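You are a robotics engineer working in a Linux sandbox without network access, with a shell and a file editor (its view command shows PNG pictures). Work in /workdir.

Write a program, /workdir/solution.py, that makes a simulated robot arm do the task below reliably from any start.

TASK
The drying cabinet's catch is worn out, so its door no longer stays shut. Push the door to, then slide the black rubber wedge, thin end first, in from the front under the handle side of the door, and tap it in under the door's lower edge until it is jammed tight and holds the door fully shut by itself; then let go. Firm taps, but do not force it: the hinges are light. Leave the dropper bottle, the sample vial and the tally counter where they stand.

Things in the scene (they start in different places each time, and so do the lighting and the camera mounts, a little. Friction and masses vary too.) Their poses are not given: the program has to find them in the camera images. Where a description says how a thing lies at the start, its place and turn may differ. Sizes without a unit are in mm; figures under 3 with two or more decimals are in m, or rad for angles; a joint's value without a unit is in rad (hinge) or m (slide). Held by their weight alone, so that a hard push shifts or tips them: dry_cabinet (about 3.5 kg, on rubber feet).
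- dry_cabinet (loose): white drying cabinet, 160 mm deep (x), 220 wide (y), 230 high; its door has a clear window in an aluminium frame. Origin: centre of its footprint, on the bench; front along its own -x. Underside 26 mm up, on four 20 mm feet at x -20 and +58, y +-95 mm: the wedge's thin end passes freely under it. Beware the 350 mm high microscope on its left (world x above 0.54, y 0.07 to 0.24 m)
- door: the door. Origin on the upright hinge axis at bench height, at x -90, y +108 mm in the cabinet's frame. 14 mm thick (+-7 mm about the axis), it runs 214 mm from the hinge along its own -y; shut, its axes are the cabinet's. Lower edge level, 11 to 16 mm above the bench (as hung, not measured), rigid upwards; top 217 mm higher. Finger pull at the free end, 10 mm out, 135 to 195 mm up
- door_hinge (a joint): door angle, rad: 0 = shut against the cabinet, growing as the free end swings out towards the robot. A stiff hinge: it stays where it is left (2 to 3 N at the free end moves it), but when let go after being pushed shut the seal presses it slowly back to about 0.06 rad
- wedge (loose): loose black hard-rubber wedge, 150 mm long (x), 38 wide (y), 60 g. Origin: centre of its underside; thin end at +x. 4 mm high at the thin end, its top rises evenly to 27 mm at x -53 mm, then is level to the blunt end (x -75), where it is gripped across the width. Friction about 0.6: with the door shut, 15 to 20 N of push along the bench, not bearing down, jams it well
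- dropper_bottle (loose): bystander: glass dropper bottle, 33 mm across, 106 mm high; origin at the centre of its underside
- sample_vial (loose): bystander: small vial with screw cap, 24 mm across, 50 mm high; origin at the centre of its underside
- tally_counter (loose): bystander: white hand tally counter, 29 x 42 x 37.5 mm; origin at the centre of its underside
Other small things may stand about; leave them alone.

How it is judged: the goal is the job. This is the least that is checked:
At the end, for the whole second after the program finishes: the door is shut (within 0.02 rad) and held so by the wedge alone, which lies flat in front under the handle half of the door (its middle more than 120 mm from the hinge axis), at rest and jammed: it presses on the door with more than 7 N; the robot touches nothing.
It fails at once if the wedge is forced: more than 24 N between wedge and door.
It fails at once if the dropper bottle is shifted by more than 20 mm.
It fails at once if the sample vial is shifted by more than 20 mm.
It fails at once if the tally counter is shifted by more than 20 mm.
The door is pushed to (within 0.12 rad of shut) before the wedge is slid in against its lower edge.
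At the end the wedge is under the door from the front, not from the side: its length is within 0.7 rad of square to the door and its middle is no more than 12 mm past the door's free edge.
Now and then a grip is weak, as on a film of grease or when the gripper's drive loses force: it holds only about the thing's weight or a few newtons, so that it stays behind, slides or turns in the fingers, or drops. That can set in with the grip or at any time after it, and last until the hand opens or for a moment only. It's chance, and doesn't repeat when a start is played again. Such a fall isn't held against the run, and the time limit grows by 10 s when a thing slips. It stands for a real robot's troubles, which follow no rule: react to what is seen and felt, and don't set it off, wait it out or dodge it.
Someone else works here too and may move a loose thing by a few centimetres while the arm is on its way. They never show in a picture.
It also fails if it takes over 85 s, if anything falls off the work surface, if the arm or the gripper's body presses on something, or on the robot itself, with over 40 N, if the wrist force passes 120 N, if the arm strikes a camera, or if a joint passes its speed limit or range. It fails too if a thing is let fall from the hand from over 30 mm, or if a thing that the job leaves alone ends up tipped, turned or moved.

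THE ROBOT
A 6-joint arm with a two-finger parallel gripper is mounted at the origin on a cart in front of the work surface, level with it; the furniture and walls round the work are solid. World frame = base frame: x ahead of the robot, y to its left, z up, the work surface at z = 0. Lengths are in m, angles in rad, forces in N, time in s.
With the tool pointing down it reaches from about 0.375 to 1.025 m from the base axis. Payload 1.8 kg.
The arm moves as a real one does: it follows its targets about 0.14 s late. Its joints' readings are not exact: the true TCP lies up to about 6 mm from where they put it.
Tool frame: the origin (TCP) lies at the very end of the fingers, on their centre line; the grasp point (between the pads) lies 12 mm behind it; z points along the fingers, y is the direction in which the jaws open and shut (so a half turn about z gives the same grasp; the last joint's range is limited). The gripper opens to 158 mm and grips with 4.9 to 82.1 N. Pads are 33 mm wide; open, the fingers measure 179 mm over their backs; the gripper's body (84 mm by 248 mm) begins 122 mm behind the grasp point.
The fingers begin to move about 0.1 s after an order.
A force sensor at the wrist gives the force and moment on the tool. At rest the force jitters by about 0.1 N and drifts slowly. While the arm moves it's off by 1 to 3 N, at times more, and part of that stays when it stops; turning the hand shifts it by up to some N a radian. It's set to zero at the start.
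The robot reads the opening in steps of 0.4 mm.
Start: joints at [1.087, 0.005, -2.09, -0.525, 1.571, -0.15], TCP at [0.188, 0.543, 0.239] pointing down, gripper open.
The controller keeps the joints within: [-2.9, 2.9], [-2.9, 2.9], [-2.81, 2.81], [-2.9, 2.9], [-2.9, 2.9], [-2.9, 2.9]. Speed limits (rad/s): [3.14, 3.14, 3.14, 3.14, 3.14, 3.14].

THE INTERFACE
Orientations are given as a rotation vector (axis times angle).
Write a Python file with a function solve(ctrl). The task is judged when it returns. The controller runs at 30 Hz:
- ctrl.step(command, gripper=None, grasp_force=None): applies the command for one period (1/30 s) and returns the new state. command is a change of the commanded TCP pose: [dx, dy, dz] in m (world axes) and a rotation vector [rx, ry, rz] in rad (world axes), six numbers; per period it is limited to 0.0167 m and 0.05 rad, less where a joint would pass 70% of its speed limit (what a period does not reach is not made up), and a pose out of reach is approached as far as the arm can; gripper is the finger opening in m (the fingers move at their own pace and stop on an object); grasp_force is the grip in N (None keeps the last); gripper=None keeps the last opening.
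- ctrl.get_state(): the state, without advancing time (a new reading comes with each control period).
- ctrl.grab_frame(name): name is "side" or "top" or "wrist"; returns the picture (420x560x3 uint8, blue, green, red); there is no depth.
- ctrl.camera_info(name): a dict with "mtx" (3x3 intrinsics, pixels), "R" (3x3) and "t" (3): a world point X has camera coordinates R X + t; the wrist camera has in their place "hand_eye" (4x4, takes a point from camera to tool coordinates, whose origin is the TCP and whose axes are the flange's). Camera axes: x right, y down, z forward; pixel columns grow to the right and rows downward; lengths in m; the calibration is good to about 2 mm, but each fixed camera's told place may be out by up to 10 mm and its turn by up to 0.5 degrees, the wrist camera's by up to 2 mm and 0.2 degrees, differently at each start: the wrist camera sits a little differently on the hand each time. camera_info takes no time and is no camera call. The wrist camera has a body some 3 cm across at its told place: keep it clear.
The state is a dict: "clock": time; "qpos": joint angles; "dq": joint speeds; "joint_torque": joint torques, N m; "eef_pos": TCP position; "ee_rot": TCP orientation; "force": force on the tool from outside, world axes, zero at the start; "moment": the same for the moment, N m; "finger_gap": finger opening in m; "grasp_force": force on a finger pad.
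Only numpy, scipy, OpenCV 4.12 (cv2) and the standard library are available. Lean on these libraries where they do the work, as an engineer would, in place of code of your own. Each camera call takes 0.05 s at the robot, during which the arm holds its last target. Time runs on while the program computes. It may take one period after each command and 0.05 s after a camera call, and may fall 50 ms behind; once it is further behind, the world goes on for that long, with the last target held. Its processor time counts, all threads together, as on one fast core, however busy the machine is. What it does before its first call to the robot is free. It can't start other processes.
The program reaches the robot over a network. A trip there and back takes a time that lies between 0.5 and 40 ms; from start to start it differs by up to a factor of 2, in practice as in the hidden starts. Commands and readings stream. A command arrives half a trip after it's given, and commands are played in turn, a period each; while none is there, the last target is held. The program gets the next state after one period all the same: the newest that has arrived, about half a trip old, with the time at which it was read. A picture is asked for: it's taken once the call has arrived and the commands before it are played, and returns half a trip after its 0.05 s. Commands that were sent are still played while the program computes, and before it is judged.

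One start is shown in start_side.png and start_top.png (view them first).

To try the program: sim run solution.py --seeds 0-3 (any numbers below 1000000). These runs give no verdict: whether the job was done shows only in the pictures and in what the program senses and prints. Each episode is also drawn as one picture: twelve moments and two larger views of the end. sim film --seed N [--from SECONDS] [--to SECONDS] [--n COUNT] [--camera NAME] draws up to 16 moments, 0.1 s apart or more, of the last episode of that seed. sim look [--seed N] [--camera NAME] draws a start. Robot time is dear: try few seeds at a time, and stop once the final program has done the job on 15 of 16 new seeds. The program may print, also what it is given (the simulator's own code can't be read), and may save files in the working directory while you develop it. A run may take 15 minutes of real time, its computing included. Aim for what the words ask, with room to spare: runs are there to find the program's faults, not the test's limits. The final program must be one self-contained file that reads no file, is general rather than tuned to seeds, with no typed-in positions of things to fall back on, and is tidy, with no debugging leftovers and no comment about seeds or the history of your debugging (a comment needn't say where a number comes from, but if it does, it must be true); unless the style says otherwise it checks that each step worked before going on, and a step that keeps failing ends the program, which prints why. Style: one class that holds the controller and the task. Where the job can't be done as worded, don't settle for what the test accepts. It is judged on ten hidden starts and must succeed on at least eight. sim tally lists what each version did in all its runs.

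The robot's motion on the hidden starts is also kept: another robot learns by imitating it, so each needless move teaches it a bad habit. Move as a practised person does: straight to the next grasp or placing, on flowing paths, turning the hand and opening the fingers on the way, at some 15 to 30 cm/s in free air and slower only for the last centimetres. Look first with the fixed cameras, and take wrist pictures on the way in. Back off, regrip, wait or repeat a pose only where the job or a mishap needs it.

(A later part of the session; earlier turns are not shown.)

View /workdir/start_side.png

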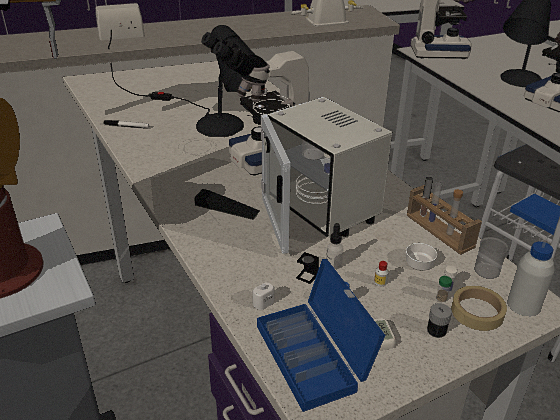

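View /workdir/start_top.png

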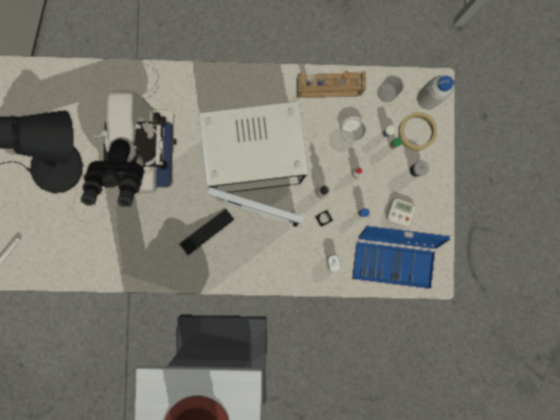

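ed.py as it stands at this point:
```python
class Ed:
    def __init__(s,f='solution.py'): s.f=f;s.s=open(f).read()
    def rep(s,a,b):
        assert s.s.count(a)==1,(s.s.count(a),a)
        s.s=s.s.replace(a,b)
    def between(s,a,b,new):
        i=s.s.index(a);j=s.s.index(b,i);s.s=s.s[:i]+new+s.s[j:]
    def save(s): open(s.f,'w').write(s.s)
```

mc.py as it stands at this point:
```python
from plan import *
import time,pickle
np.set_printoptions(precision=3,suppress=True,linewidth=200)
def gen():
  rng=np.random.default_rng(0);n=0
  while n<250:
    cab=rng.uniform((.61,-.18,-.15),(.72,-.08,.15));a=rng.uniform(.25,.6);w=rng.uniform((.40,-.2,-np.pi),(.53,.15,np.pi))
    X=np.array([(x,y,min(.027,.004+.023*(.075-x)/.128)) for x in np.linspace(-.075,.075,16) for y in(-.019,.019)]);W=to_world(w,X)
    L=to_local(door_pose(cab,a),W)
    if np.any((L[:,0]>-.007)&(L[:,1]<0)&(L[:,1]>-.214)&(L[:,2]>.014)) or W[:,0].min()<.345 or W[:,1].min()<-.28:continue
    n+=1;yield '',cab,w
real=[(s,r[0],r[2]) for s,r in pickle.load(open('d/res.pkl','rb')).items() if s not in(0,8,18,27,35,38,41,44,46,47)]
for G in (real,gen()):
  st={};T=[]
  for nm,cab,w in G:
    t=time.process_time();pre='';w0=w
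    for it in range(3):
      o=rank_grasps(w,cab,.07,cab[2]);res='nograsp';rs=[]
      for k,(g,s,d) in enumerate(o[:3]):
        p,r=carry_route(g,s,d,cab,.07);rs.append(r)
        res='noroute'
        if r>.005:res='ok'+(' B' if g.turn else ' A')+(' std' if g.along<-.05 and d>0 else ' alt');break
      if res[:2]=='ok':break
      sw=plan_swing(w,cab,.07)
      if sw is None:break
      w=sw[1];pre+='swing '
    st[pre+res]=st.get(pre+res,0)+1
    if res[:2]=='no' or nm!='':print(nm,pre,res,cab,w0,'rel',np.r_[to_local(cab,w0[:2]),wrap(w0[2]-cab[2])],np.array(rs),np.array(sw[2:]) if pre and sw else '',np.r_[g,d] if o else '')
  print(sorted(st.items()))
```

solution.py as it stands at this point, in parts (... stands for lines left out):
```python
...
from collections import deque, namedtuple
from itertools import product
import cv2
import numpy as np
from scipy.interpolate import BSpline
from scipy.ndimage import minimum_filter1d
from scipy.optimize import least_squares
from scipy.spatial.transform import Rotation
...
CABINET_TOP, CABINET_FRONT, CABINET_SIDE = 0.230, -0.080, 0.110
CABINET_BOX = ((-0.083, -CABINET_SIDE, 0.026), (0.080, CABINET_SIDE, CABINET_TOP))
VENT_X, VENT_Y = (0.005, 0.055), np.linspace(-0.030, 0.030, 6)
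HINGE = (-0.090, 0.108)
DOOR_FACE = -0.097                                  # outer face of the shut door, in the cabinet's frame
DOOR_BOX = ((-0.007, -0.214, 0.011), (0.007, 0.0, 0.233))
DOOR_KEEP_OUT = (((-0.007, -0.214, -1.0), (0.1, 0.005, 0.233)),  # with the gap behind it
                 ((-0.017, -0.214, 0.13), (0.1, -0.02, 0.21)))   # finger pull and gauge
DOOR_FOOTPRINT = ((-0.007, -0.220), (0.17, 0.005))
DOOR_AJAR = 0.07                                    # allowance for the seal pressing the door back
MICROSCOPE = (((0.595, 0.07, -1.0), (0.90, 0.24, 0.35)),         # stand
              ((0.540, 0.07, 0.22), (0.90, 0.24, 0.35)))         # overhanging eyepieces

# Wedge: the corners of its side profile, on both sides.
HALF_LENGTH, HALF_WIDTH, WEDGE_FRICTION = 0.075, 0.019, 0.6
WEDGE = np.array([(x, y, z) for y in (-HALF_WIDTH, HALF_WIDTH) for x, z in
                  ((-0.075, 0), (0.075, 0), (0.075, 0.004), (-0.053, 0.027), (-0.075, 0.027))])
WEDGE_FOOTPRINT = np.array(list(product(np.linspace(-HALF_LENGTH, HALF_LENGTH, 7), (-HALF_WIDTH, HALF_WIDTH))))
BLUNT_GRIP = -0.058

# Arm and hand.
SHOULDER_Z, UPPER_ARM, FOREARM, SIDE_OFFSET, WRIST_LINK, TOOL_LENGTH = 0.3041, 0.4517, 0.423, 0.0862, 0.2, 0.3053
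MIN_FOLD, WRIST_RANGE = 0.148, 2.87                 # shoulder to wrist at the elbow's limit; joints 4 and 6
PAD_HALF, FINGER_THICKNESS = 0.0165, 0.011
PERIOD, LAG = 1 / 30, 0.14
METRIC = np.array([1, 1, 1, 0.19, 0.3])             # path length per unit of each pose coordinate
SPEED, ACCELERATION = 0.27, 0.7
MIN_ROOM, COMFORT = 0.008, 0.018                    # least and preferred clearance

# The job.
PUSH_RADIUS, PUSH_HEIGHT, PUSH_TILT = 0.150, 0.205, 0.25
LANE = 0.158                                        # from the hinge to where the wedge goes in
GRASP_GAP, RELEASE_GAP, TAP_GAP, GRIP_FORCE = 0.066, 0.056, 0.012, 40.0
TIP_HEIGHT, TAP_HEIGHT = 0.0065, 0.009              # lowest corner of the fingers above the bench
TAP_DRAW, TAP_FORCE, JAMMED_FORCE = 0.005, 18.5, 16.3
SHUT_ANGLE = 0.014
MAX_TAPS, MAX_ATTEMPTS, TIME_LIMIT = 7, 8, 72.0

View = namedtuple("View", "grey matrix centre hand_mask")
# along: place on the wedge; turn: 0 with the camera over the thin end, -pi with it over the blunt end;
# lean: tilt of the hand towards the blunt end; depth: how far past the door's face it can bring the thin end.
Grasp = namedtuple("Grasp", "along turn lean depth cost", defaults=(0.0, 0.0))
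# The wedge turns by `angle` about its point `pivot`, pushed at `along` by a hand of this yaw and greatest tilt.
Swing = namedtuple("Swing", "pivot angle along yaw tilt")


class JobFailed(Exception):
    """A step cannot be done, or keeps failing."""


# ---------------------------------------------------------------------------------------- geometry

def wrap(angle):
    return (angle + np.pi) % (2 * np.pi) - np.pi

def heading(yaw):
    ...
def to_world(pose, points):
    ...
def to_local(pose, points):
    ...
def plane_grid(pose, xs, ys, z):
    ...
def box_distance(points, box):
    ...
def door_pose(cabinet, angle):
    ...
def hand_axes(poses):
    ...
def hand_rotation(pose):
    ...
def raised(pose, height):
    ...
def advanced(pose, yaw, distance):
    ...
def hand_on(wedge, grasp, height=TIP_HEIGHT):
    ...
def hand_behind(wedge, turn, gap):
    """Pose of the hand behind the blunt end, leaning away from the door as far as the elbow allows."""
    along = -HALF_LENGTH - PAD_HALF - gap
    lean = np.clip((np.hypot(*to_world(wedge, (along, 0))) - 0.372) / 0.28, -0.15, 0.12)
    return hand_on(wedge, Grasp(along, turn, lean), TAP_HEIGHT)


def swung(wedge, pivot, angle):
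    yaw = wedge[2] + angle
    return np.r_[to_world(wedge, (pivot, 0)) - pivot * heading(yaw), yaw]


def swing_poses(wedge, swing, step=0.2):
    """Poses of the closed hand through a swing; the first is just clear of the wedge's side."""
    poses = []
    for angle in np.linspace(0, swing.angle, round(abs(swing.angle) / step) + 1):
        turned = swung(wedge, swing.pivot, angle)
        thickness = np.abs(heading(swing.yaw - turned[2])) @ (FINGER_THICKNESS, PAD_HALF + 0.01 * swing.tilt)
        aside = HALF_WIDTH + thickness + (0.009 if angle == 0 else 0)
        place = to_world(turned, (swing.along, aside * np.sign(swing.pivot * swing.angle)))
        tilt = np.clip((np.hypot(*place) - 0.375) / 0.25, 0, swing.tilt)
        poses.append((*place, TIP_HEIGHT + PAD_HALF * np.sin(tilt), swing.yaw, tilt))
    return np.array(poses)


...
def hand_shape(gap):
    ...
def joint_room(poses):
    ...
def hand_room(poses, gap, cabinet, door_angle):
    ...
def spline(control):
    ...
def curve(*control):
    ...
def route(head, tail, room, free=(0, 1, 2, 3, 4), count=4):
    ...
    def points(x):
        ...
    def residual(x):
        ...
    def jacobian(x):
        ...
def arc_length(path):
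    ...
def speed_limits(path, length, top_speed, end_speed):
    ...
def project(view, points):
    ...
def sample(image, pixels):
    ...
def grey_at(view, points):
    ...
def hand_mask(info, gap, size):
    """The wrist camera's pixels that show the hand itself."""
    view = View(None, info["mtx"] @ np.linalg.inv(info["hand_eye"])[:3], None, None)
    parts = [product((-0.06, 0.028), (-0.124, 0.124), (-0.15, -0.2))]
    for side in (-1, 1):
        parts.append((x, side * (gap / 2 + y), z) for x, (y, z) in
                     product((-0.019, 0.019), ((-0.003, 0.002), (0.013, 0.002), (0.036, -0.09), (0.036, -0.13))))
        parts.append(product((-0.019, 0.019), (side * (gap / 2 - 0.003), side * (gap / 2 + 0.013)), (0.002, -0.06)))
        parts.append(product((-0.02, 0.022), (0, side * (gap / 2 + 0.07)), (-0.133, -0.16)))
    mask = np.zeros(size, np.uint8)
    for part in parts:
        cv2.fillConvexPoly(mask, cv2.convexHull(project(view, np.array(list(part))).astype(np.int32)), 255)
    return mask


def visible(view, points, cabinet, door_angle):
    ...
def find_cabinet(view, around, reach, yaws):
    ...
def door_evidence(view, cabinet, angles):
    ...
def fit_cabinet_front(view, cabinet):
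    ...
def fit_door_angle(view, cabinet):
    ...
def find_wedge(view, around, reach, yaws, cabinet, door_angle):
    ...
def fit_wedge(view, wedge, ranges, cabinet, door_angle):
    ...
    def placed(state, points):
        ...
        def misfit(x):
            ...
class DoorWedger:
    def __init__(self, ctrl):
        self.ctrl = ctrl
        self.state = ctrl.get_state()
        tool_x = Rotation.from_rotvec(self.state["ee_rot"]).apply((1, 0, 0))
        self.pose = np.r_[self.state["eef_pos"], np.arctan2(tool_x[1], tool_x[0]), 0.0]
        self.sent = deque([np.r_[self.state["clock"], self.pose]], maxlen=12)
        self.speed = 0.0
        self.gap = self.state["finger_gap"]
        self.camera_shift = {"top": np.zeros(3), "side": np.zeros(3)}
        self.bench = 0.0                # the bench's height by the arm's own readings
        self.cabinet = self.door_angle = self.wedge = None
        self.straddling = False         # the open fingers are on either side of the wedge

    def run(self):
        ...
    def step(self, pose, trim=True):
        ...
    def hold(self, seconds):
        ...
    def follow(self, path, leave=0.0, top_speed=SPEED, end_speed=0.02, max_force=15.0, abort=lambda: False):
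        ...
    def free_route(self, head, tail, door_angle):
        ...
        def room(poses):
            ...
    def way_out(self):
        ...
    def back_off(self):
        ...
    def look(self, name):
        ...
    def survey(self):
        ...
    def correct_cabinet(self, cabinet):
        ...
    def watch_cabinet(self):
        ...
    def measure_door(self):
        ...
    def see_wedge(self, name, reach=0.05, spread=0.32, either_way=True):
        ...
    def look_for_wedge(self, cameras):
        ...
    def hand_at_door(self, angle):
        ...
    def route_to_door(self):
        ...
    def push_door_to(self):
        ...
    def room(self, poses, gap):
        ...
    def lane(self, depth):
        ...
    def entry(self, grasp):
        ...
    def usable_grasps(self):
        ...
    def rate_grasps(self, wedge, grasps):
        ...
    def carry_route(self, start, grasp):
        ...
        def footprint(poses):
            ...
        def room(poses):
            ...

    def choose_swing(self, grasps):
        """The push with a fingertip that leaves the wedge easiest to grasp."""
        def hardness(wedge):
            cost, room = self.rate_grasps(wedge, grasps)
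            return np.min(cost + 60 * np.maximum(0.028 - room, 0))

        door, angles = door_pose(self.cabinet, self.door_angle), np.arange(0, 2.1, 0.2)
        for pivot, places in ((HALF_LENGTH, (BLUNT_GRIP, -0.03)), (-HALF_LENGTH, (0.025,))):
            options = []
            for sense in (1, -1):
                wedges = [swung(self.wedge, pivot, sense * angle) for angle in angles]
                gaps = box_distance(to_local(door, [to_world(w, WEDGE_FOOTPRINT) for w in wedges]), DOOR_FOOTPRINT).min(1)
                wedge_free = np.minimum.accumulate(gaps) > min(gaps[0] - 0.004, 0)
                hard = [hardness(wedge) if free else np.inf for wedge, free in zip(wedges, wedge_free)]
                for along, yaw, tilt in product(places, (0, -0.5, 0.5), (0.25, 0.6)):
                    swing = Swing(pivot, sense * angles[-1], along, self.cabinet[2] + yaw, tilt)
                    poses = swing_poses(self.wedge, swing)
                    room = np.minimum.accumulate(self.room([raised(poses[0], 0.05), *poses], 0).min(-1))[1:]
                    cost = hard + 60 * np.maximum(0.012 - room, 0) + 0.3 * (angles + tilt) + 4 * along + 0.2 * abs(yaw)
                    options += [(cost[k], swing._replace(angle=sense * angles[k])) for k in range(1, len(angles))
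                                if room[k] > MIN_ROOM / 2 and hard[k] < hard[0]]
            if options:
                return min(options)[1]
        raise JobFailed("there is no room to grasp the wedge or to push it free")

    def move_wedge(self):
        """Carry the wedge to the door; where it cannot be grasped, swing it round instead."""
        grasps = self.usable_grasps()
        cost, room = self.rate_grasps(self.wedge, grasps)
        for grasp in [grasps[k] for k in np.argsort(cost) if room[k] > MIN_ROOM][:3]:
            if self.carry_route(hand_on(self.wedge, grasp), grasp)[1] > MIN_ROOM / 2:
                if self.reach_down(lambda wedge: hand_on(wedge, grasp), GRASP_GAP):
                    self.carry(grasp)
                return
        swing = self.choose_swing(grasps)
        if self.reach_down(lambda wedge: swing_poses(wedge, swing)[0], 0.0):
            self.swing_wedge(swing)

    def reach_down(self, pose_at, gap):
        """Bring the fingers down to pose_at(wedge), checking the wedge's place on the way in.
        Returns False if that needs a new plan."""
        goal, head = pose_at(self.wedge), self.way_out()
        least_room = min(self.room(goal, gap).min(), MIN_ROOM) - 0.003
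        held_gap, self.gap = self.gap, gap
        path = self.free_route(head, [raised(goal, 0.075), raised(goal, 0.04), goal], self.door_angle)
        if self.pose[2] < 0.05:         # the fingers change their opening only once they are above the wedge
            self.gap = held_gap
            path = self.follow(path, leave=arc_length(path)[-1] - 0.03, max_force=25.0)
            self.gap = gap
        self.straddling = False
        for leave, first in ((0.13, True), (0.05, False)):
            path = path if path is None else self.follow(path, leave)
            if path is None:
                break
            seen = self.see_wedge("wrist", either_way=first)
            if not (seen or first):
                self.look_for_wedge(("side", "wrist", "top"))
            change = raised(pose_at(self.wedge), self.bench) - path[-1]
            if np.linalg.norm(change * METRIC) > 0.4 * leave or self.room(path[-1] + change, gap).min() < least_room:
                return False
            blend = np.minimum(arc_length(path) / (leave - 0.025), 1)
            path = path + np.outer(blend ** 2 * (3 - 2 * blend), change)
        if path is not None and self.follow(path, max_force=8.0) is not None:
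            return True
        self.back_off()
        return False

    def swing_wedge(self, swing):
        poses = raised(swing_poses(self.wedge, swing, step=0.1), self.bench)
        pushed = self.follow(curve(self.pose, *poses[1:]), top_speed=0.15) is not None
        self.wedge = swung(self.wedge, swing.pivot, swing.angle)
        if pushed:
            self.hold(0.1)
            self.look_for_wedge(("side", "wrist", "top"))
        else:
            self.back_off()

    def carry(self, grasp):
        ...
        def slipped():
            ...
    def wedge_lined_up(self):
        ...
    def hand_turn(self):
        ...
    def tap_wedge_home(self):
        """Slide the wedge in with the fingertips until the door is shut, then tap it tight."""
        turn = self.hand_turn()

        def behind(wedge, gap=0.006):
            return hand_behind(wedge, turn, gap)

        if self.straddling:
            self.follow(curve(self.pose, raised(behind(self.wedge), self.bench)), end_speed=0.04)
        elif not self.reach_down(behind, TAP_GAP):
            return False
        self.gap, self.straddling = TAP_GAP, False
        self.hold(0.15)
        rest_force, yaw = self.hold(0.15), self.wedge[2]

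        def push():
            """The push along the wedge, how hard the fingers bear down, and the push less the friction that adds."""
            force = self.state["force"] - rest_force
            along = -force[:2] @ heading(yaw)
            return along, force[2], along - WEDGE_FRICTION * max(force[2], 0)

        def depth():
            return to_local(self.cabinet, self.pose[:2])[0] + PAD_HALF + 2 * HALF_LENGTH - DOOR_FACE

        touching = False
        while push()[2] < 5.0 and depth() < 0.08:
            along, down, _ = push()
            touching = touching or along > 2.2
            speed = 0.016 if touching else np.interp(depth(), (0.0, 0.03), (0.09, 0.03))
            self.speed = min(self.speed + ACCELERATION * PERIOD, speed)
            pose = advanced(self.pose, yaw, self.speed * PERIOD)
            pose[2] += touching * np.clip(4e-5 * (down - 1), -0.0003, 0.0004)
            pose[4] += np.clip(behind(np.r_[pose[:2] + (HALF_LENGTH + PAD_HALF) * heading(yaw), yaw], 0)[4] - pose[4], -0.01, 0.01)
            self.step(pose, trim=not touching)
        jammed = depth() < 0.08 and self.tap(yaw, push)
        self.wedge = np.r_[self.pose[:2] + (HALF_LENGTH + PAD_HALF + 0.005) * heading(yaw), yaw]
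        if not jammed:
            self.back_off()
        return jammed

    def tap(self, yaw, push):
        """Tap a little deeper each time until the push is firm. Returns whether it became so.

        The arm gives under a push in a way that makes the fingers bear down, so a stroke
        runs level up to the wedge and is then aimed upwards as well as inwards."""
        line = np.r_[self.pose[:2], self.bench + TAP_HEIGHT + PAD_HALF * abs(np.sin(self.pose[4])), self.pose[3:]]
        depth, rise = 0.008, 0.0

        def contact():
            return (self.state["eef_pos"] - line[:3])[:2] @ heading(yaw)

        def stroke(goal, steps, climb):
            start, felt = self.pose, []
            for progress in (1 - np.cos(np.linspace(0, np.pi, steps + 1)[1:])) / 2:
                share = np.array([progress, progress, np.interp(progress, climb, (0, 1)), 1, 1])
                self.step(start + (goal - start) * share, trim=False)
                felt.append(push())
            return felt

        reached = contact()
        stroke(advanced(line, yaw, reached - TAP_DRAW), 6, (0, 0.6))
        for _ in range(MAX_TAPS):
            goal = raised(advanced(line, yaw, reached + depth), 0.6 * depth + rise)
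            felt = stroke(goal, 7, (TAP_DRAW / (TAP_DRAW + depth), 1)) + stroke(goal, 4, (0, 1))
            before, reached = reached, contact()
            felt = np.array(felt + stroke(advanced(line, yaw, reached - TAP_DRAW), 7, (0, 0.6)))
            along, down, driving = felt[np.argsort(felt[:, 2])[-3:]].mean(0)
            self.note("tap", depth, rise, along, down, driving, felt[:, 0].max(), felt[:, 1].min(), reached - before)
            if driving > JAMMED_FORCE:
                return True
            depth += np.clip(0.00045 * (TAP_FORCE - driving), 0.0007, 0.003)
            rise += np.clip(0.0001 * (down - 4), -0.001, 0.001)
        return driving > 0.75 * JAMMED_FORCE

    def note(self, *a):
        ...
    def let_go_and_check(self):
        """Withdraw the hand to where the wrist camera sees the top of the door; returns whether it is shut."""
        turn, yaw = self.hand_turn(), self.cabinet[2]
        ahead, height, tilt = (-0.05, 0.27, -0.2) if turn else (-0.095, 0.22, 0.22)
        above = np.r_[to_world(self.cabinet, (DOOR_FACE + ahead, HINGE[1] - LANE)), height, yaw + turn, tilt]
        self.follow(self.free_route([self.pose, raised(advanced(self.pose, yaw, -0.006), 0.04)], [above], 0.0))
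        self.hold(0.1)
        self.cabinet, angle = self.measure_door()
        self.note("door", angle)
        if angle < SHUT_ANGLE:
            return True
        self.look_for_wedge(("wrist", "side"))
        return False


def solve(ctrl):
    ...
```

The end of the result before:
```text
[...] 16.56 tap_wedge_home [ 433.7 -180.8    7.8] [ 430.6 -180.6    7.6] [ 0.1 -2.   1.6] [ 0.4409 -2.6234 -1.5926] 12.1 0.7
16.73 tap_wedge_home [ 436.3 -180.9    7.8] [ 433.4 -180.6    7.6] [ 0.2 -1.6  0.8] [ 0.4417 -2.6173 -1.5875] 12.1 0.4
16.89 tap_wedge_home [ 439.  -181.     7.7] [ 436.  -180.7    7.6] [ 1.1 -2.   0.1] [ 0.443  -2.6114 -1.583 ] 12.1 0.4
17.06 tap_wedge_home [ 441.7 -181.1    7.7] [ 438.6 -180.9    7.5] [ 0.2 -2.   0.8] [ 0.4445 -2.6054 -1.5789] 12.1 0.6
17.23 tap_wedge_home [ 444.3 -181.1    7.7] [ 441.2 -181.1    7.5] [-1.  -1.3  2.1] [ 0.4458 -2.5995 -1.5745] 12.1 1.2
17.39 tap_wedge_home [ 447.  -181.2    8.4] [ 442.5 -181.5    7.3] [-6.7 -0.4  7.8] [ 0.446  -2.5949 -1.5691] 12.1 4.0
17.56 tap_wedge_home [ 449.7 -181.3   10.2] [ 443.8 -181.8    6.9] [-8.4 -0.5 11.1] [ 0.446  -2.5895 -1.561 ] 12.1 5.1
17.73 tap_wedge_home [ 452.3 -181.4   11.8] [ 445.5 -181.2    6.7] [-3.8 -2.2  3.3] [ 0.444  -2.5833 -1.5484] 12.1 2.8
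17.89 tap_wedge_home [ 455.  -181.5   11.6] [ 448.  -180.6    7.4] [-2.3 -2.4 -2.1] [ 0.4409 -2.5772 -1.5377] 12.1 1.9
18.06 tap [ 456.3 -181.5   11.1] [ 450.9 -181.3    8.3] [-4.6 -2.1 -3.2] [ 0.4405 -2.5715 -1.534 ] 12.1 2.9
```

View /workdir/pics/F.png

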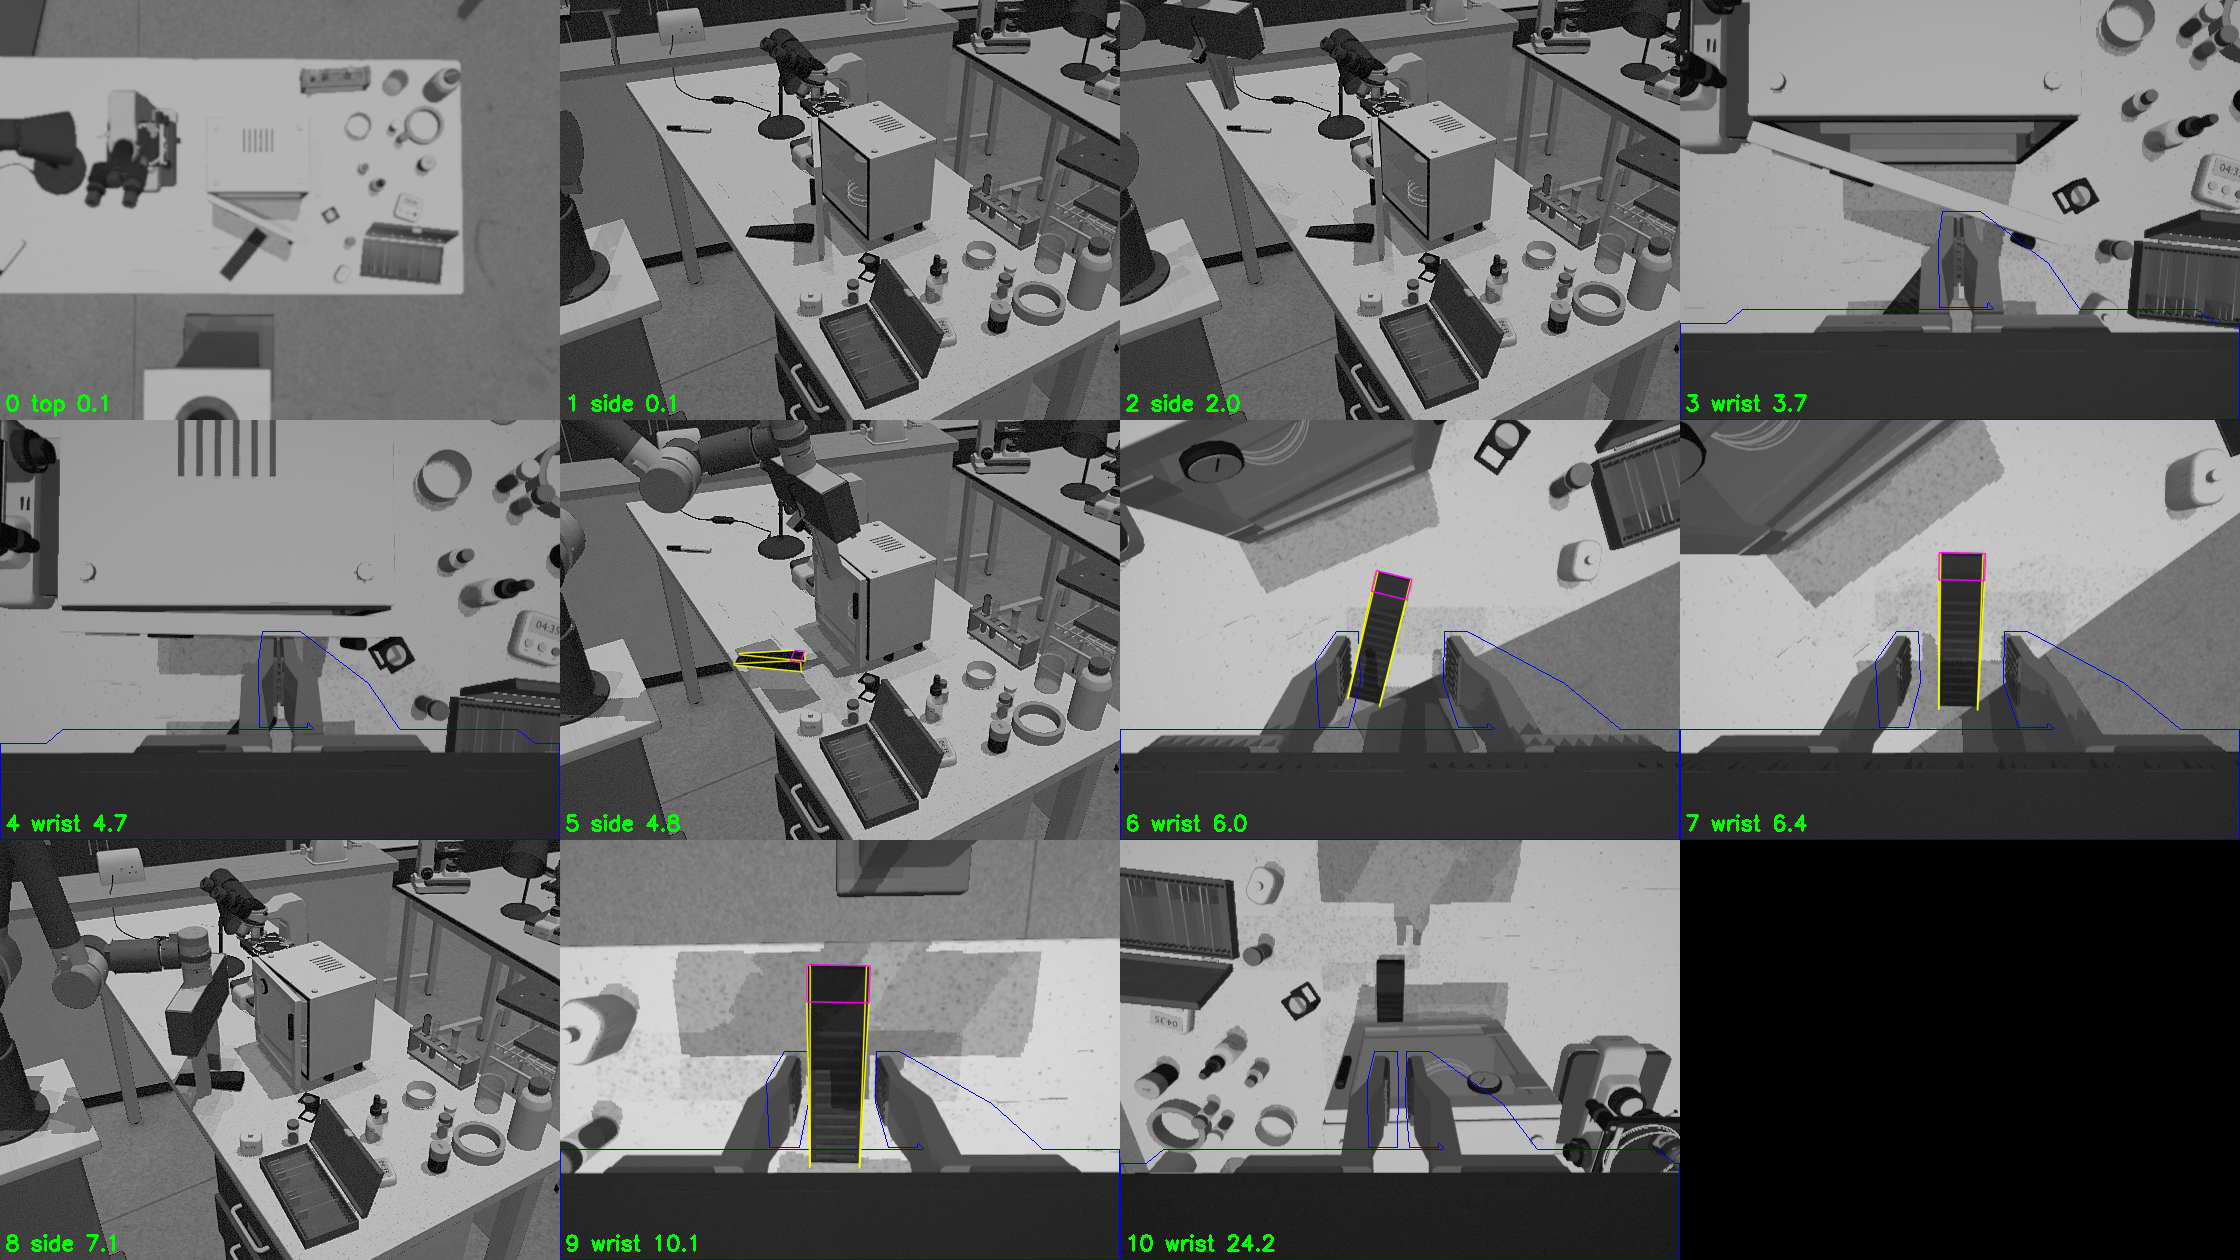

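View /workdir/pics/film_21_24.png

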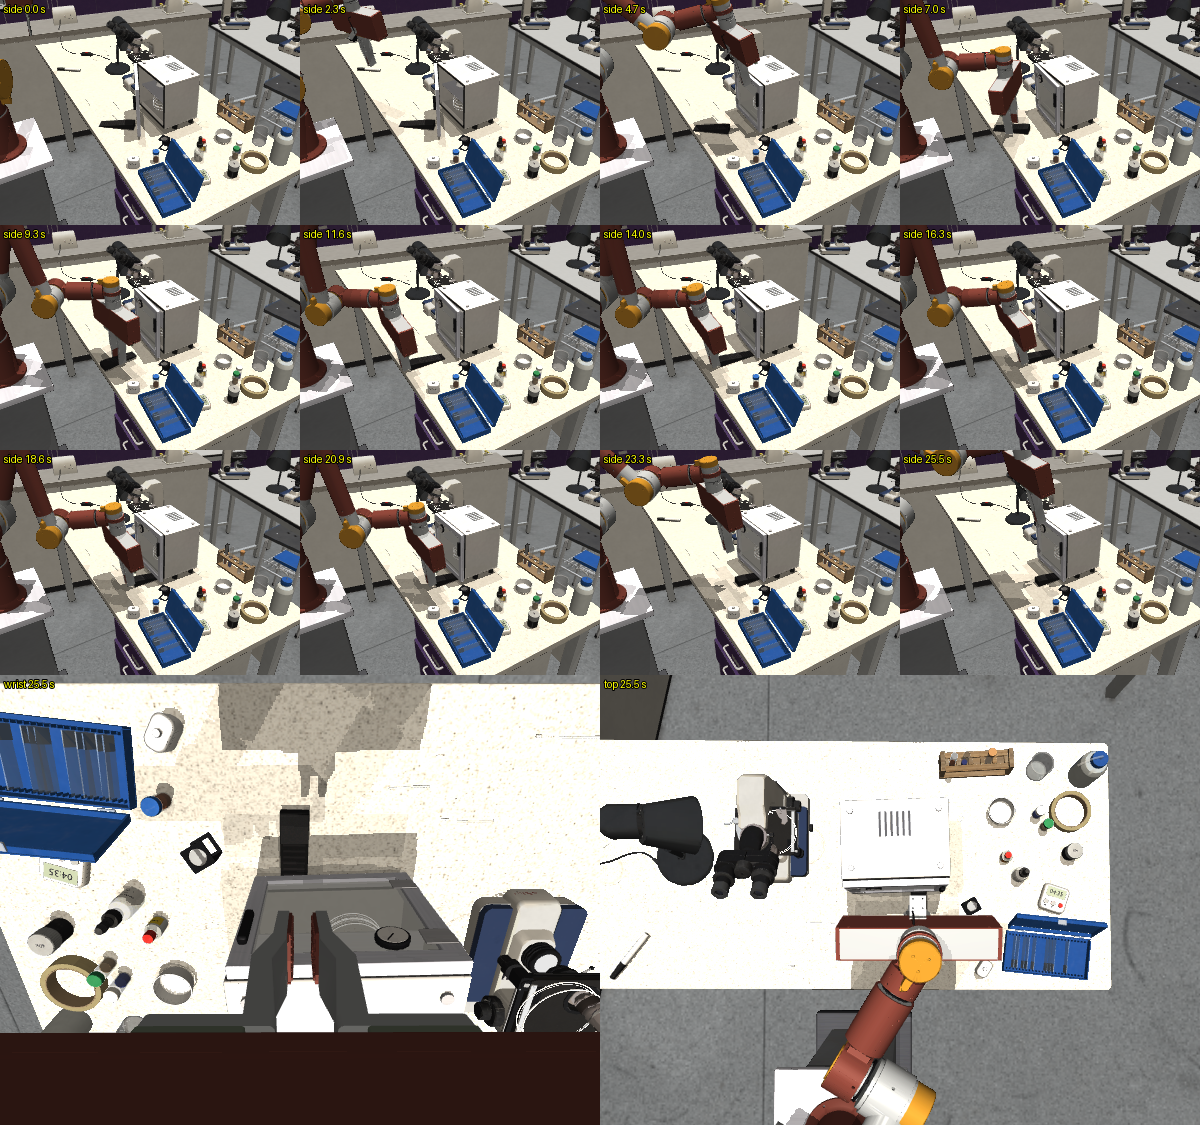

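```bash
cd /workdir; python3 - <<'E'
from ed import *
e=Ed()
e.between("    parts = [product(","    mask = np.zeros","""    parts = [list(product((-0.06, 0.028), (-0.124, 0.124), (-0.15, -0.2))),
             list(product((-0.02, 0.022), (-gap / 2 - 0.06, gap / 2 + 0.06), (-0.133, -0.16)))]
    finger = ((-0.002, 0.002), (0.011, 0.002), (0.022, -0.075), (0.022, -0.135), (0.003, -0.135))
    parts += [[(x, side * (gap / 2 + y), z) for x, (y, z) in product((-0.018, 0.018), finger)] for side in (-1, 1)]
""")
e.rep("np.array(list(part))","np.array(part)")
# no bench height
e.rep("""        self.bench = 0.0                # the bench's height by the arm's own readings
""","")
e.rep("raised(pose_at(self.wedge), self.bench)","pose_at(self.wedge)")
e.rep("raised(swing_poses(self.wedge, swing, step=0.1), self.bench)","swing_poses(self.wedge, swing, step=0.1)")
e.rep("raised(behind(self.wedge), self.bench)","behind(self.wedge)")
e.rep("self.bench + TAP_HEIGHT","TAP_HEIGHT")
e.rep("TIP_HEIGHT, TAP_HEIGHT = 0.0065, 0.009","TIP_HEIGHT, TAP_HEIGHT = 0.006, 0.008")
# swing model
e.between("# The wedge turns by `angle`","\n\nclass JobFailed","""# The wedge turns by `angle`, pushed sideways at `along` by a hand of this yaw and greatest tilt.
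Swing = namedtuple("Swing", "along angle yaw tilt")
""")
e.rep("BLUNT_GRIP = -0.058","WEDGE_CENTRE, FRICTION_RADIUS = -0.018, 0.037       # centre of mass, and the spread of its friction on the bench\nBLUNT_GRIP = -0.058")
e.between("def swung(","def swing_poses",'''def swung(wedge, along, angle):
    """The wedge after a sideways push at `along`: it turns about a point on the other side of its centre of mass."""
    pivot, yaw = WEDGE_CENTRE + FRICTION_RADIUS ** 2 / (WEDGE_CENTRE - along), wedge[2] + angle
    return np.r_[to_world(wedge, (pivot, 0)) - pivot * heading(yaw), yaw]


''')
e.rep("swung(wedge, swing.pivot, angle)","swung(wedge, swing.along, angle)")
e.rep("swung(self.wedge, swing.pivot, swing.angle)","swung(self.wedge, swing.along, swing.angle)")
e.rep("np.sign(swing.pivot * swing.angle)","np.sign((WEDGE_CENTRE - swing.along) * swing.angle)")
e.rep("(0.009 if angle == 0 else 0)","(0.007 if angle == 0 else 0)")
e.between("        door, angles = door_pose(self.cabinet, self.door_angle), np.arange","    def move_wedge",'''        door, angles = door_pose(self.cabinet, self.door_angle), np.arange(0, 2.5, 0.2)
        thick_part = WEDGE_FOOTPRINT[WEDGE_FOOTPRINT[:, 0] < 0.06]
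        for places in ((-0.055, -0.036), (0.01,)):
            options = []
            for along, sense in product(places, (1, -1)):
                wedges = [swung(self.wedge, along, sense * angle) for angle in angles]
                gaps = box_distance(to_local(door, [to_world(w, thick_part) for w in wedges]), DOOR_FOOTPRINT).min(1)
                wedge_free = np.minimum.accumulate(gaps) > min(gaps[0], 0) - 0.004
                hard = [hardness(wedge) if free else np.inf for wedge, free in zip(wedges, wedge_free)]
                for yaw, tilt in product((0, -0.5, 0.5), (0.25, 0.6)):
                    swing = Swing(along, sense * angles[-1], self.cabinet[2] + yaw, tilt)
                    poses = swing_poses(self.wedge, swing)
                    room = np.minimum.accumulate(self.room([raised(poses[0], 0.05), *poses], 0).min(-1))[1:]
                    cost = hard + 60 * np.maximum(0.012 - room, 0) + 0.3 * (angles + tilt) + 10 * along + 0.2 * abs(yaw)
                    options += [(cost[k], swing._replace(angle=sense * angles[k])) for k in range(1, len(angles))
                                if room[k] > 0 and hard[k] < hard[0] - 0.1]
            if options:
                return min(options)[1]
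        raise JobFailed("there is no room to grasp the wedge or to push it free")

''')
e.rep("        held_gap, self.gap = self.gap, gap\n","        held_gap, self.gap, self.speed = self.gap, gap, 0.0\n")
e.between("        touching = False\n","            pose[4] +=","""        while push()[2] < 5.0 and depth() < 0.08:
            along, down, _ = push()
            touching = depth() > 0.02 and max(along, abs(down)) > 2.2
            speed = 0.018 if touching else np.interp(depth(), (0.0, 0.03), (0.1, 0.03))
            self.speed = min(self.speed + ACCELERATION * PERIOD, speed)
            pose = advanced(self.pose, yaw, self.speed * PERIOD)
            pose[2] += touching * np.clip(4e-5 * (down - 1), -0.0003, 0.0004)
""")
e.rep("depth, rise = 0.008, 0.0","depth, rise, firmest = 0.010, 0.0, 0.0")
e.rep("0.6 * depth + rise","0.68 * depth + rise")
e.between("            if driving > JAMMED_FORCE:","    def note(",'''            # Once the cabinet itself starts to give, the wedge goes on without the push getting firmer.
            giving = driving > LEAST_FORCE and reached - before > 0.002 and driving < firmest + 0.6
            if driving > JAMMED_FORCE or giving:
                return True
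            firmest = max(firmest, driving)
            depth += np.clip(0.0005 * (TAP_FORCE - driving), 0.0007, 0.003)
            rise += np.clip(0.0001 * (down - 4), -0.0003, 0.001)
        return firmest > LEAST_FORCE

''')
e.rep("TAP_DRAW, TAP_FORCE, JAMMED_FORCE = 0.005, 18.5, 16.3","TAP_DRAW, TAP_FORCE, JAMMED_FORCE, LEAST_FORCE = 0.005, 17.5, 15.0, 12.0")
e.rep("(-0.05, 0.27, -0.2) if turn","(-0.015, 0.275, -0.05) if turn")
e.rep("""        self.follow(self.free_route([self.pose, raised(advanced(self.pose, yaw, -0.006), 0.04)], [above], 0.0))
""","""        path = self.free_route([self.pose, raised(advanced(self.pose, yaw, -0.006), 0.04)], [above], 0.0)
        path = self.follow(path, leave=arc_length(path)[-1] - 0.14, max_force=np.inf)
        if turn:                        # the fingers would hide the door; they are above the bystanders by now
            self.gap = 0.15
        self.follow(path)
""")
e.save()
E
cat > mc.py <<'E'
from solution import *
import time,pickle,sys
np.set_printoptions(precision=3,suppress=True,linewidth=200)
X=np.array([(x,y,min(.027,.004+.023*(.075-x)/.128)) for x in np.linspace(-.075,.075,16) for y in(-.019,.019)])
def bad(cab,a,w):
    W=to_world(w,X);L=to_local(door_pose(cab,a),W)
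    return np.any((L[:,0]>-.007)&(L[:,1]<0)&(L[:,1]>-.214)&(L[:,2]>.014)) or W[:,0].min()<.335 or W[:,1].min()<-.28
def gen():
  rng=np.random.default_rng(0);n=0
  while n<250:
    cab=rng.uniform((.61,-.18,-.15),(.72,-.08,.15));a=rng.uniform(.25,.6);w=rng.uniform((.40,-.2,-np.pi),(.53,.15,np.pi))
    if bad(cab,a,w):continue
    w[:2]+=heading(rng.uniform(0,7))*rng.uniform(.015,.035)
    if bad(cab,.07,w):continue
    n+=1;yield '',cab,w
real=[(s,r[0],r[2]) for s,r in pickle.load(open('d/res.pkl','rb')).items() if s not in(0,8,18,27,35,38,41,44,46,47)]
class C:
    def get_state(s):return dict(ee_rot=[np.pi,0,0],eef_pos=np.array([.55,-.15,.2]),clock=0,finger_gap=0)
class J(DoorWedger):
    def reach_down(s,f,gap):
        g=f(s.wedge);s.gap=gap
        def room(poses):return s.room(poses,gap)
        p=s.free_route(s.way_out(),[raised(g,.075),raised(g,.04),g],s.door_angle);s.rr=min(s.rr,s.room(p[30:],gap).min());s.pose=g;return True
    def carry(s,g): s.res+='ok'+(' B' if g.turn else ' A')+(' std' if g.along<-.05 and g.depth>0 else ' alt');s.done=True;s.g=g
    def swing_wedge(s,w): s.res+='swing ';s.pose=swing_poses(s.wedge,w)[-1];s.wedge=swung(s.wedge,w.along,w.angle);s.sw=w
for G in (real,gen()):
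  st={};T=[]
  for nm,cab,w in G:
    j=J(C());j.cabinet=cab;j.wedge=w;j.door_angle=DOOR_AJAR;j.pose=j.hand_at_door(.025);j.res='';j.done=False;j.sw=j.g=();j.rr=1
    try:
      for it in range(4):
        t=time.process_time();j.move_wedge();T.append(time.process_time()-t)
        if j.done:break
    except JobFailed as e:j.res+='FAIL'
    st[j.res]=st.get(j.res,0)+1
    if not j.done or j.rr<0 or (nm!='' and len(sys.argv)>1):print(nm,j.res,cab,w,'rel',np.r_[to_local(cab,w[:2]),wrap(w[2]-cab[2])],np.array(j.sw),np.array(j.g),'%.3f'%j.rr)
  print(sorted(st.items()),np.percentile(T,(50,90,100)))
E
python3 mc.py v
```

```text
1 ok A std [ 0.634 -0.145  0.135] [ 0.468 -0.067 -0.414] rel [-0.154  0.1   -0.549] [] [-0.058  0.     0.1    0.022 -0.32 ] 0.039
2 swing ok A std [ 0.709 -0.159 -0.125] [ 0.53  -0.143 -1.397] rel [-0.18  -0.006 -1.272] [-0.055  0.6   -0.125  0.25 ] [-0.058  0.     0.1    0.022 -0.32 ] 0.016
3 ok A std [ 0.712 -0.09   0.028] [ 0.44  -0.007 -0.915] rel [-0.27   0.09  -0.943] [] [-0.058  0.     0.1    0.022 -0.32 ] 0.021
4 ok A std [ 0.705 -0.11  -0.134] [ 0.425 -0.095 -1.177] rel [-0.28  -0.023 -1.043] [] [-0.058  0.     0.1    0.022 -0.32 ] 0.042
5 ok A std [ 0.69  -0.123 -0.071] [ 0.439 -0.142 -1.356] rel [-0.25  -0.036 -1.285] [] [-0.058  0.     0.1    0.022 -0.32 ] 0.026
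6 ok A std [ 0.689 -0.108 -0.03 ] [ 0.517 -0.032 -0.537] rel [-0.175  0.071 -0.507] [] [-0.058  0.     0.25   0.022 -0.17 ] 0.014
7 ok A std [ 0.675 -0.133 -0.079] [ 0.506 -0.043  0.543] rel [-0.176  0.077  0.621] [] [-0.058  0.     0.25   0.022 -0.17 ] 0.026
9 swing ok A std [ 0.658 -0.15   0.08 ] [0.444 0.087 2.079] rel [-0.195  0.253  1.999] [-0.055 -0.8    0.08   0.6  ] [-0.058  0.     0.1    0.022 -0.32 ] 0.017
10 ok A std [ 0.705 -0.126 -0.088] [ 0.496 -0.02   0.826] rel [-0.218  0.087  0.913] [] [-0.058  0.     0.1    0.022 -0.32 ] 0.023
11 swing ok A std [ 0.669 -0.135  0.039] [0.469 0.051 1.686] rel [-0.192  0.193  1.647] [-0.055 -1.     0.039  0.25 ] [-0.058  0.     0.1    0.022 -0.32 ] 0.017
12 swing ok A std [ 0.655 -0.154 -0.139] [ 0.428 -0.128  2.456] rel [-0.228 -0.006  2.595] [-0.055 -1.6   -0.139  0.25 ] [-0.058  0.     0.1    0.022 -0.32 ] 0.019
13 ok A std [ 0.683 -0.182 -0.07 ] [ 0.41  -0.207  1.413] rel [-0.27  -0.044  1.483] [] [-0.058  0.     0.1    0.022 -0.32 ] 0.028
14 ok A std [ 0.653 -0.128  0.122] [ 0.412  0.066 -0.602] rel [-0.215  0.222 -0.724] [] [-0.058  0.     0.     0.005 -0.152] 0.027
15 ok A std [ 0.708 -0.1   -0.145] [ 0.451 -0.04  -0.566] rel [-0.263  0.022 -0.42 ] [] [-0.058  0.     0.1    0.022 -0.32 ] 0.027
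16 ok B alt [ 0.628 -0.134 -0.056] [0.447 0.081 3.061] rel [-0.193  0.205  3.117] [] [-0.058 -3.142 -0.45  -0.06   0.558] 0.026
17 swing ok A std [ 0.647 -0.148 -0.029] [0.481 0.089 1.449] rel [-0.173  0.233  1.478] [-0.055 -0.8   -0.029  0.25 ] [-0.058  0.     0.1    0.022 -0.32 ] 0.014
19 swing ok A std [ 0.686 -0.182 -0.123] [0.517 0.008 2.328] rel [-0.191  0.168  2.451] [-0.055 -1.6   -0.123  0.6  ] [-0.058  0.     0.1    0.022 -0.32 ] 0.013
20 ok B alt [ 0.664 -0.129  0.086] [0.441 0.133 2.785] rel [-0.199  0.281  2.699] [] [-0.058 -3.142 -0.3   -0.06   0.408] 0.013
21 ok A std [ 0.6   -0.134 -0.162] [ 0.418 -0.112  0.022] rel [-0.184 -0.008  0.184] [] [-0.058  0.     0.     0.005 -0.152] 0.027
22 swing ok A std [ 0.681 -0.123  0.026] [0.515 0.141 1.913] rel [-0.16   0.269  1.887] [-0.036 -1.2    0.026  0.6  ] [-0.058  0.     0.1    0.022 -0.32 ] 0.006
23 ok B alt [ 0.638 -0.134  0.029] [0.441 0.082 2.699] rel [-0.191  0.222  2.67 ] [] [-0.058 -3.142 -0.3   -0.06   0.408] 0.011
24 ok B alt [ 0.669 -0.145 -0.011] [ 0.446 -0.103  2.446] rel [-0.224  0.039  2.457] [] [ 0.    -3.142  0.    -0.06   0.34 ] 0.016
25 swing ok A std [ 0.618 -0.126 -0.065] [0.477 0.079 2.691] rel [-0.154  0.195  2.756] [-0.055 -2.4   -0.065  0.6  ] [-0.058  0.     0.     0.005 -0.152] 0.016
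26 ok A alt [ 0.65  -0.134  0.125] [ 0.42   0.028 -1.416] rel [-0.209  0.19  -1.54 ] [] [-0.03   0.     0.1    0.005 -0.077] 0.012
28 ok A alt [ 0.715 -0.072 -0.129] [ 0.483 -0.016 -2.571] rel [-0.238  0.026 -2.442] [] [ 0.    0.    0.   -0.06  0.34] 0.008
29 ok A std [ 0.679 -0.099 -0.085] [ 0.418  0.008 -1.435] rel [-0.27   0.084 -1.35 ] [] [-0.058  0.     0.1    0.022 -0.32 ] 0.010
30 ok A std [ 0.714 -0.097 -0.003] [ 0.483 -0.107  0.389] rel [-0.231 -0.01   0.392] [] [-0.058  0.     0.1    0.022 -0.32 ] 0.057
31 ok A std [ 0.695 -0.155 -0.022] [ 0.407 -0.108  0.911] rel [-0.29   0.041  0.932] [] [-0.058  0.     0.1    0.022 -0.32 ] 0.045
32 swing ok A std [ 0.627 -0.135 -0.066] [ 0.447  0.104 -1.063] rel [-0.196  0.227 -0.997] [-0.055  0.4   -0.066  0.25 ] [-0.058  0.     0.1    0.022 -0.32 ] 0.024
33 ok B alt [ 0.646 -0.159  0.122] [ 0.416 -0.03  -2.661] rel [-0.212  0.156 -2.783] [] [ 0.    -3.142  0.    -0.06   0.34 ] 0.018
34 swing ok A std [ 0.699 -0.095  0.063] [ 0.498  0.005 -2.4  ] rel [-0.194  0.112 -2.463] [-0.036  1.4    0.063  0.6  ] [-0.058  0.     0.1    0.022 -0.32 ] 0.018
36 ok A std [ 0.641 -0.15  -0.035] [0.417 0.051 0.507] rel [-0.231  0.193  0.542] [] [-0.058  0.     0.     0.005 -0.152] 0.017
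37 ok A std [ 0.688 -0.112  0.03 ] [ 0.528 -0.099 -0.213] rel [-0.159  0.018 -0.244] [] [-0.058  0.     0.1    0.022 -0.32 ] 0.039
39 ok A std [ 0.675 -0.174  0.086] [ 0.452 -0.027 -0.556] rel [-0.21   0.165 -0.643] [] [-0.058  0.     0.1    0.022 -0.32 ] 0.028
40 swing ok A std [ 0.67  -0.1   -0.097] [ 0.502 -0.031 -1.632] rel [-0.173  0.052 -1.535] [-0.055  1.2   -0.097  0.6  ] [-0.058  0.     0.1    0.022 -0.32 ] 0.015
42 ok B alt [ 0.677 -0.078  0.015] [ 0.406 -0.049 -2.832] rel [-0.27   0.032 -2.846] [] [-0.058 -3.142  0.    -0.025 -0.032] 0.020
43 ok B alt [ 0.656 -0.162  0.112] [ 0.421 -0.101  2.367] rel [-0.227  0.088  2.255] [] [ 0.    -3.142  0.    -0.06   0.34 ] 0.021
45 swing ok A alt [ 0.596 -0.136  0.094] [0.489 0.058 2.587] rel [-0.088  0.203  2.493] [-0.036 -2.2   -0.406  0.6  ] [-0.058  0.    -0.15  -0.06   0.258] 0.013
48 ok B alt [ 0.683 -0.097 -0.026] [ 0.41  -0.141  2.051] rel [-0.272 -0.051  2.077] [] [ 0.    -3.142  0.1   -0.06   0.24 ] 0.016
49 swing ok A std [ 0.626 -0.154 -0.006] [0.464 0.154 2.306] rel [-0.164  0.306  2.313] [-0.055 -1.4   -0.006  0.6  ] [-0.058  0.     0.1    0.022 -0.32 ] 0.018
50 ok A std [ 0.65  -0.158 -0.106] [ 0.477  0.046 -0.283] rel [-0.194  0.184 -0.177] [] [-0.058  0.     0.1    0.022 -0.32 ] 0.042
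51 swing ok A std [ 0.705 -0.132 -0.116] [0.484 0.012 2.438] rel [-0.236  0.118  2.554] [-0.055 -1.2   -0.116  0.6  ] [-0.058  0.     0.1    0.022 -0.32 ] 0.016
52 swing ok A std [ 0.686 -0.137 -0.151] [ 0.443 -0.158 -2.166] rel [-0.238 -0.057 -2.015] [-0.055  0.8   -0.151  0.25 ] [-0.058  0.     0.1    0.022 -0.32 ] 0.029
53 swing ok A std [ 0.675 -0.126  0.104] [ 0.511  0.098 -1.8  ] rel [-0.14   0.24  -1.905] [-0.036  1.2    0.104  0.6  ] [-0.058  0.     0.1    0.022 -0.32 ] 0.012
54 ok A std [ 0.651 -0.16   0.011] [ 0.447 -0.134 -0.401] rel [-0.204  0.029 -0.412] [] [-0.058  0.     0.1    0.022 -0.32 ] 0.030
55 ok A std [ 0.694 -0.16  -0.05 ] [ 0.504  0.054 -0.612] rel [-0.2    0.205 -0.562] [] [-0.058  0.     0.25   0.022 -0.17 ] 0.015
56 swing ok A std [ 0.682 -0.09   0.078] [0.462 0.028 1.553] rel [-0.21   0.135  1.475] [-0.055 -0.6    0.078  0.25 ] [-0.058  0.     0.1    0.022 -0.32 ] 0.032
57 ok B alt [ 0.65  -0.191 -0.059] [ 0.444  0.017 -3.048] rel [-0.218  0.195 -2.989] [] [-0.03  -3.142  0.    -0.06   0.22 ] 0.019
[('ok A alt', 2), ('ok A std', 20), ('ok B alt', 9), ('swing ok A alt', 1), ('swing ok A std', 16)] [0.07  0.13  0.252]
 swing FAIL [ 0.688 -0.087 -0.116] [ 0.554  0.131 -3.049] rel [-0.158  0.201 -2.934] [ 0.01   1.    -0.116  0.6  ] [] 0.017
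 swing swing swing FAIL [ 0.682 -0.086  0.055] [0.534 0.104 2.232] rel [-0.138  0.198  2.176] [-0.036 -0.2    0.055  0.6  ] [] 0.018
 swing FAIL [ 0.673 -0.139 -0.122] [ 0.552  0.151 -3.123] rel [-0.155  0.274 -3.001] [ 0.01   1.2   -0.122  0.6  ] [] 0.018
 swing FAIL [ 0.633 -0.089 -0.115] [ 0.537  0.084 -0.325] rel [-0.116  0.16  -0.21 ] [-0.036  0.4   -0.115  0.6  ] [] 0.020
 FAIL [ 0.646 -0.132 -0.142] [ 0.522  0.014 -3.111] rel [-0.144  0.127 -2.969] [] [] 1.000
[('FAIL', 1), ('ok A alt', 16), ('ok A std', 116), ('ok B alt', 27), ('ok B std', 4), ('swing FAIL', 3), ('swing ok A alt', 1), ('swing ok A std', 79), ('swing ok B alt', 1), ('swing swing ok B alt', 1), ('swing swing swing FAIL', 1)] [0.063 0.13  0.193]
```

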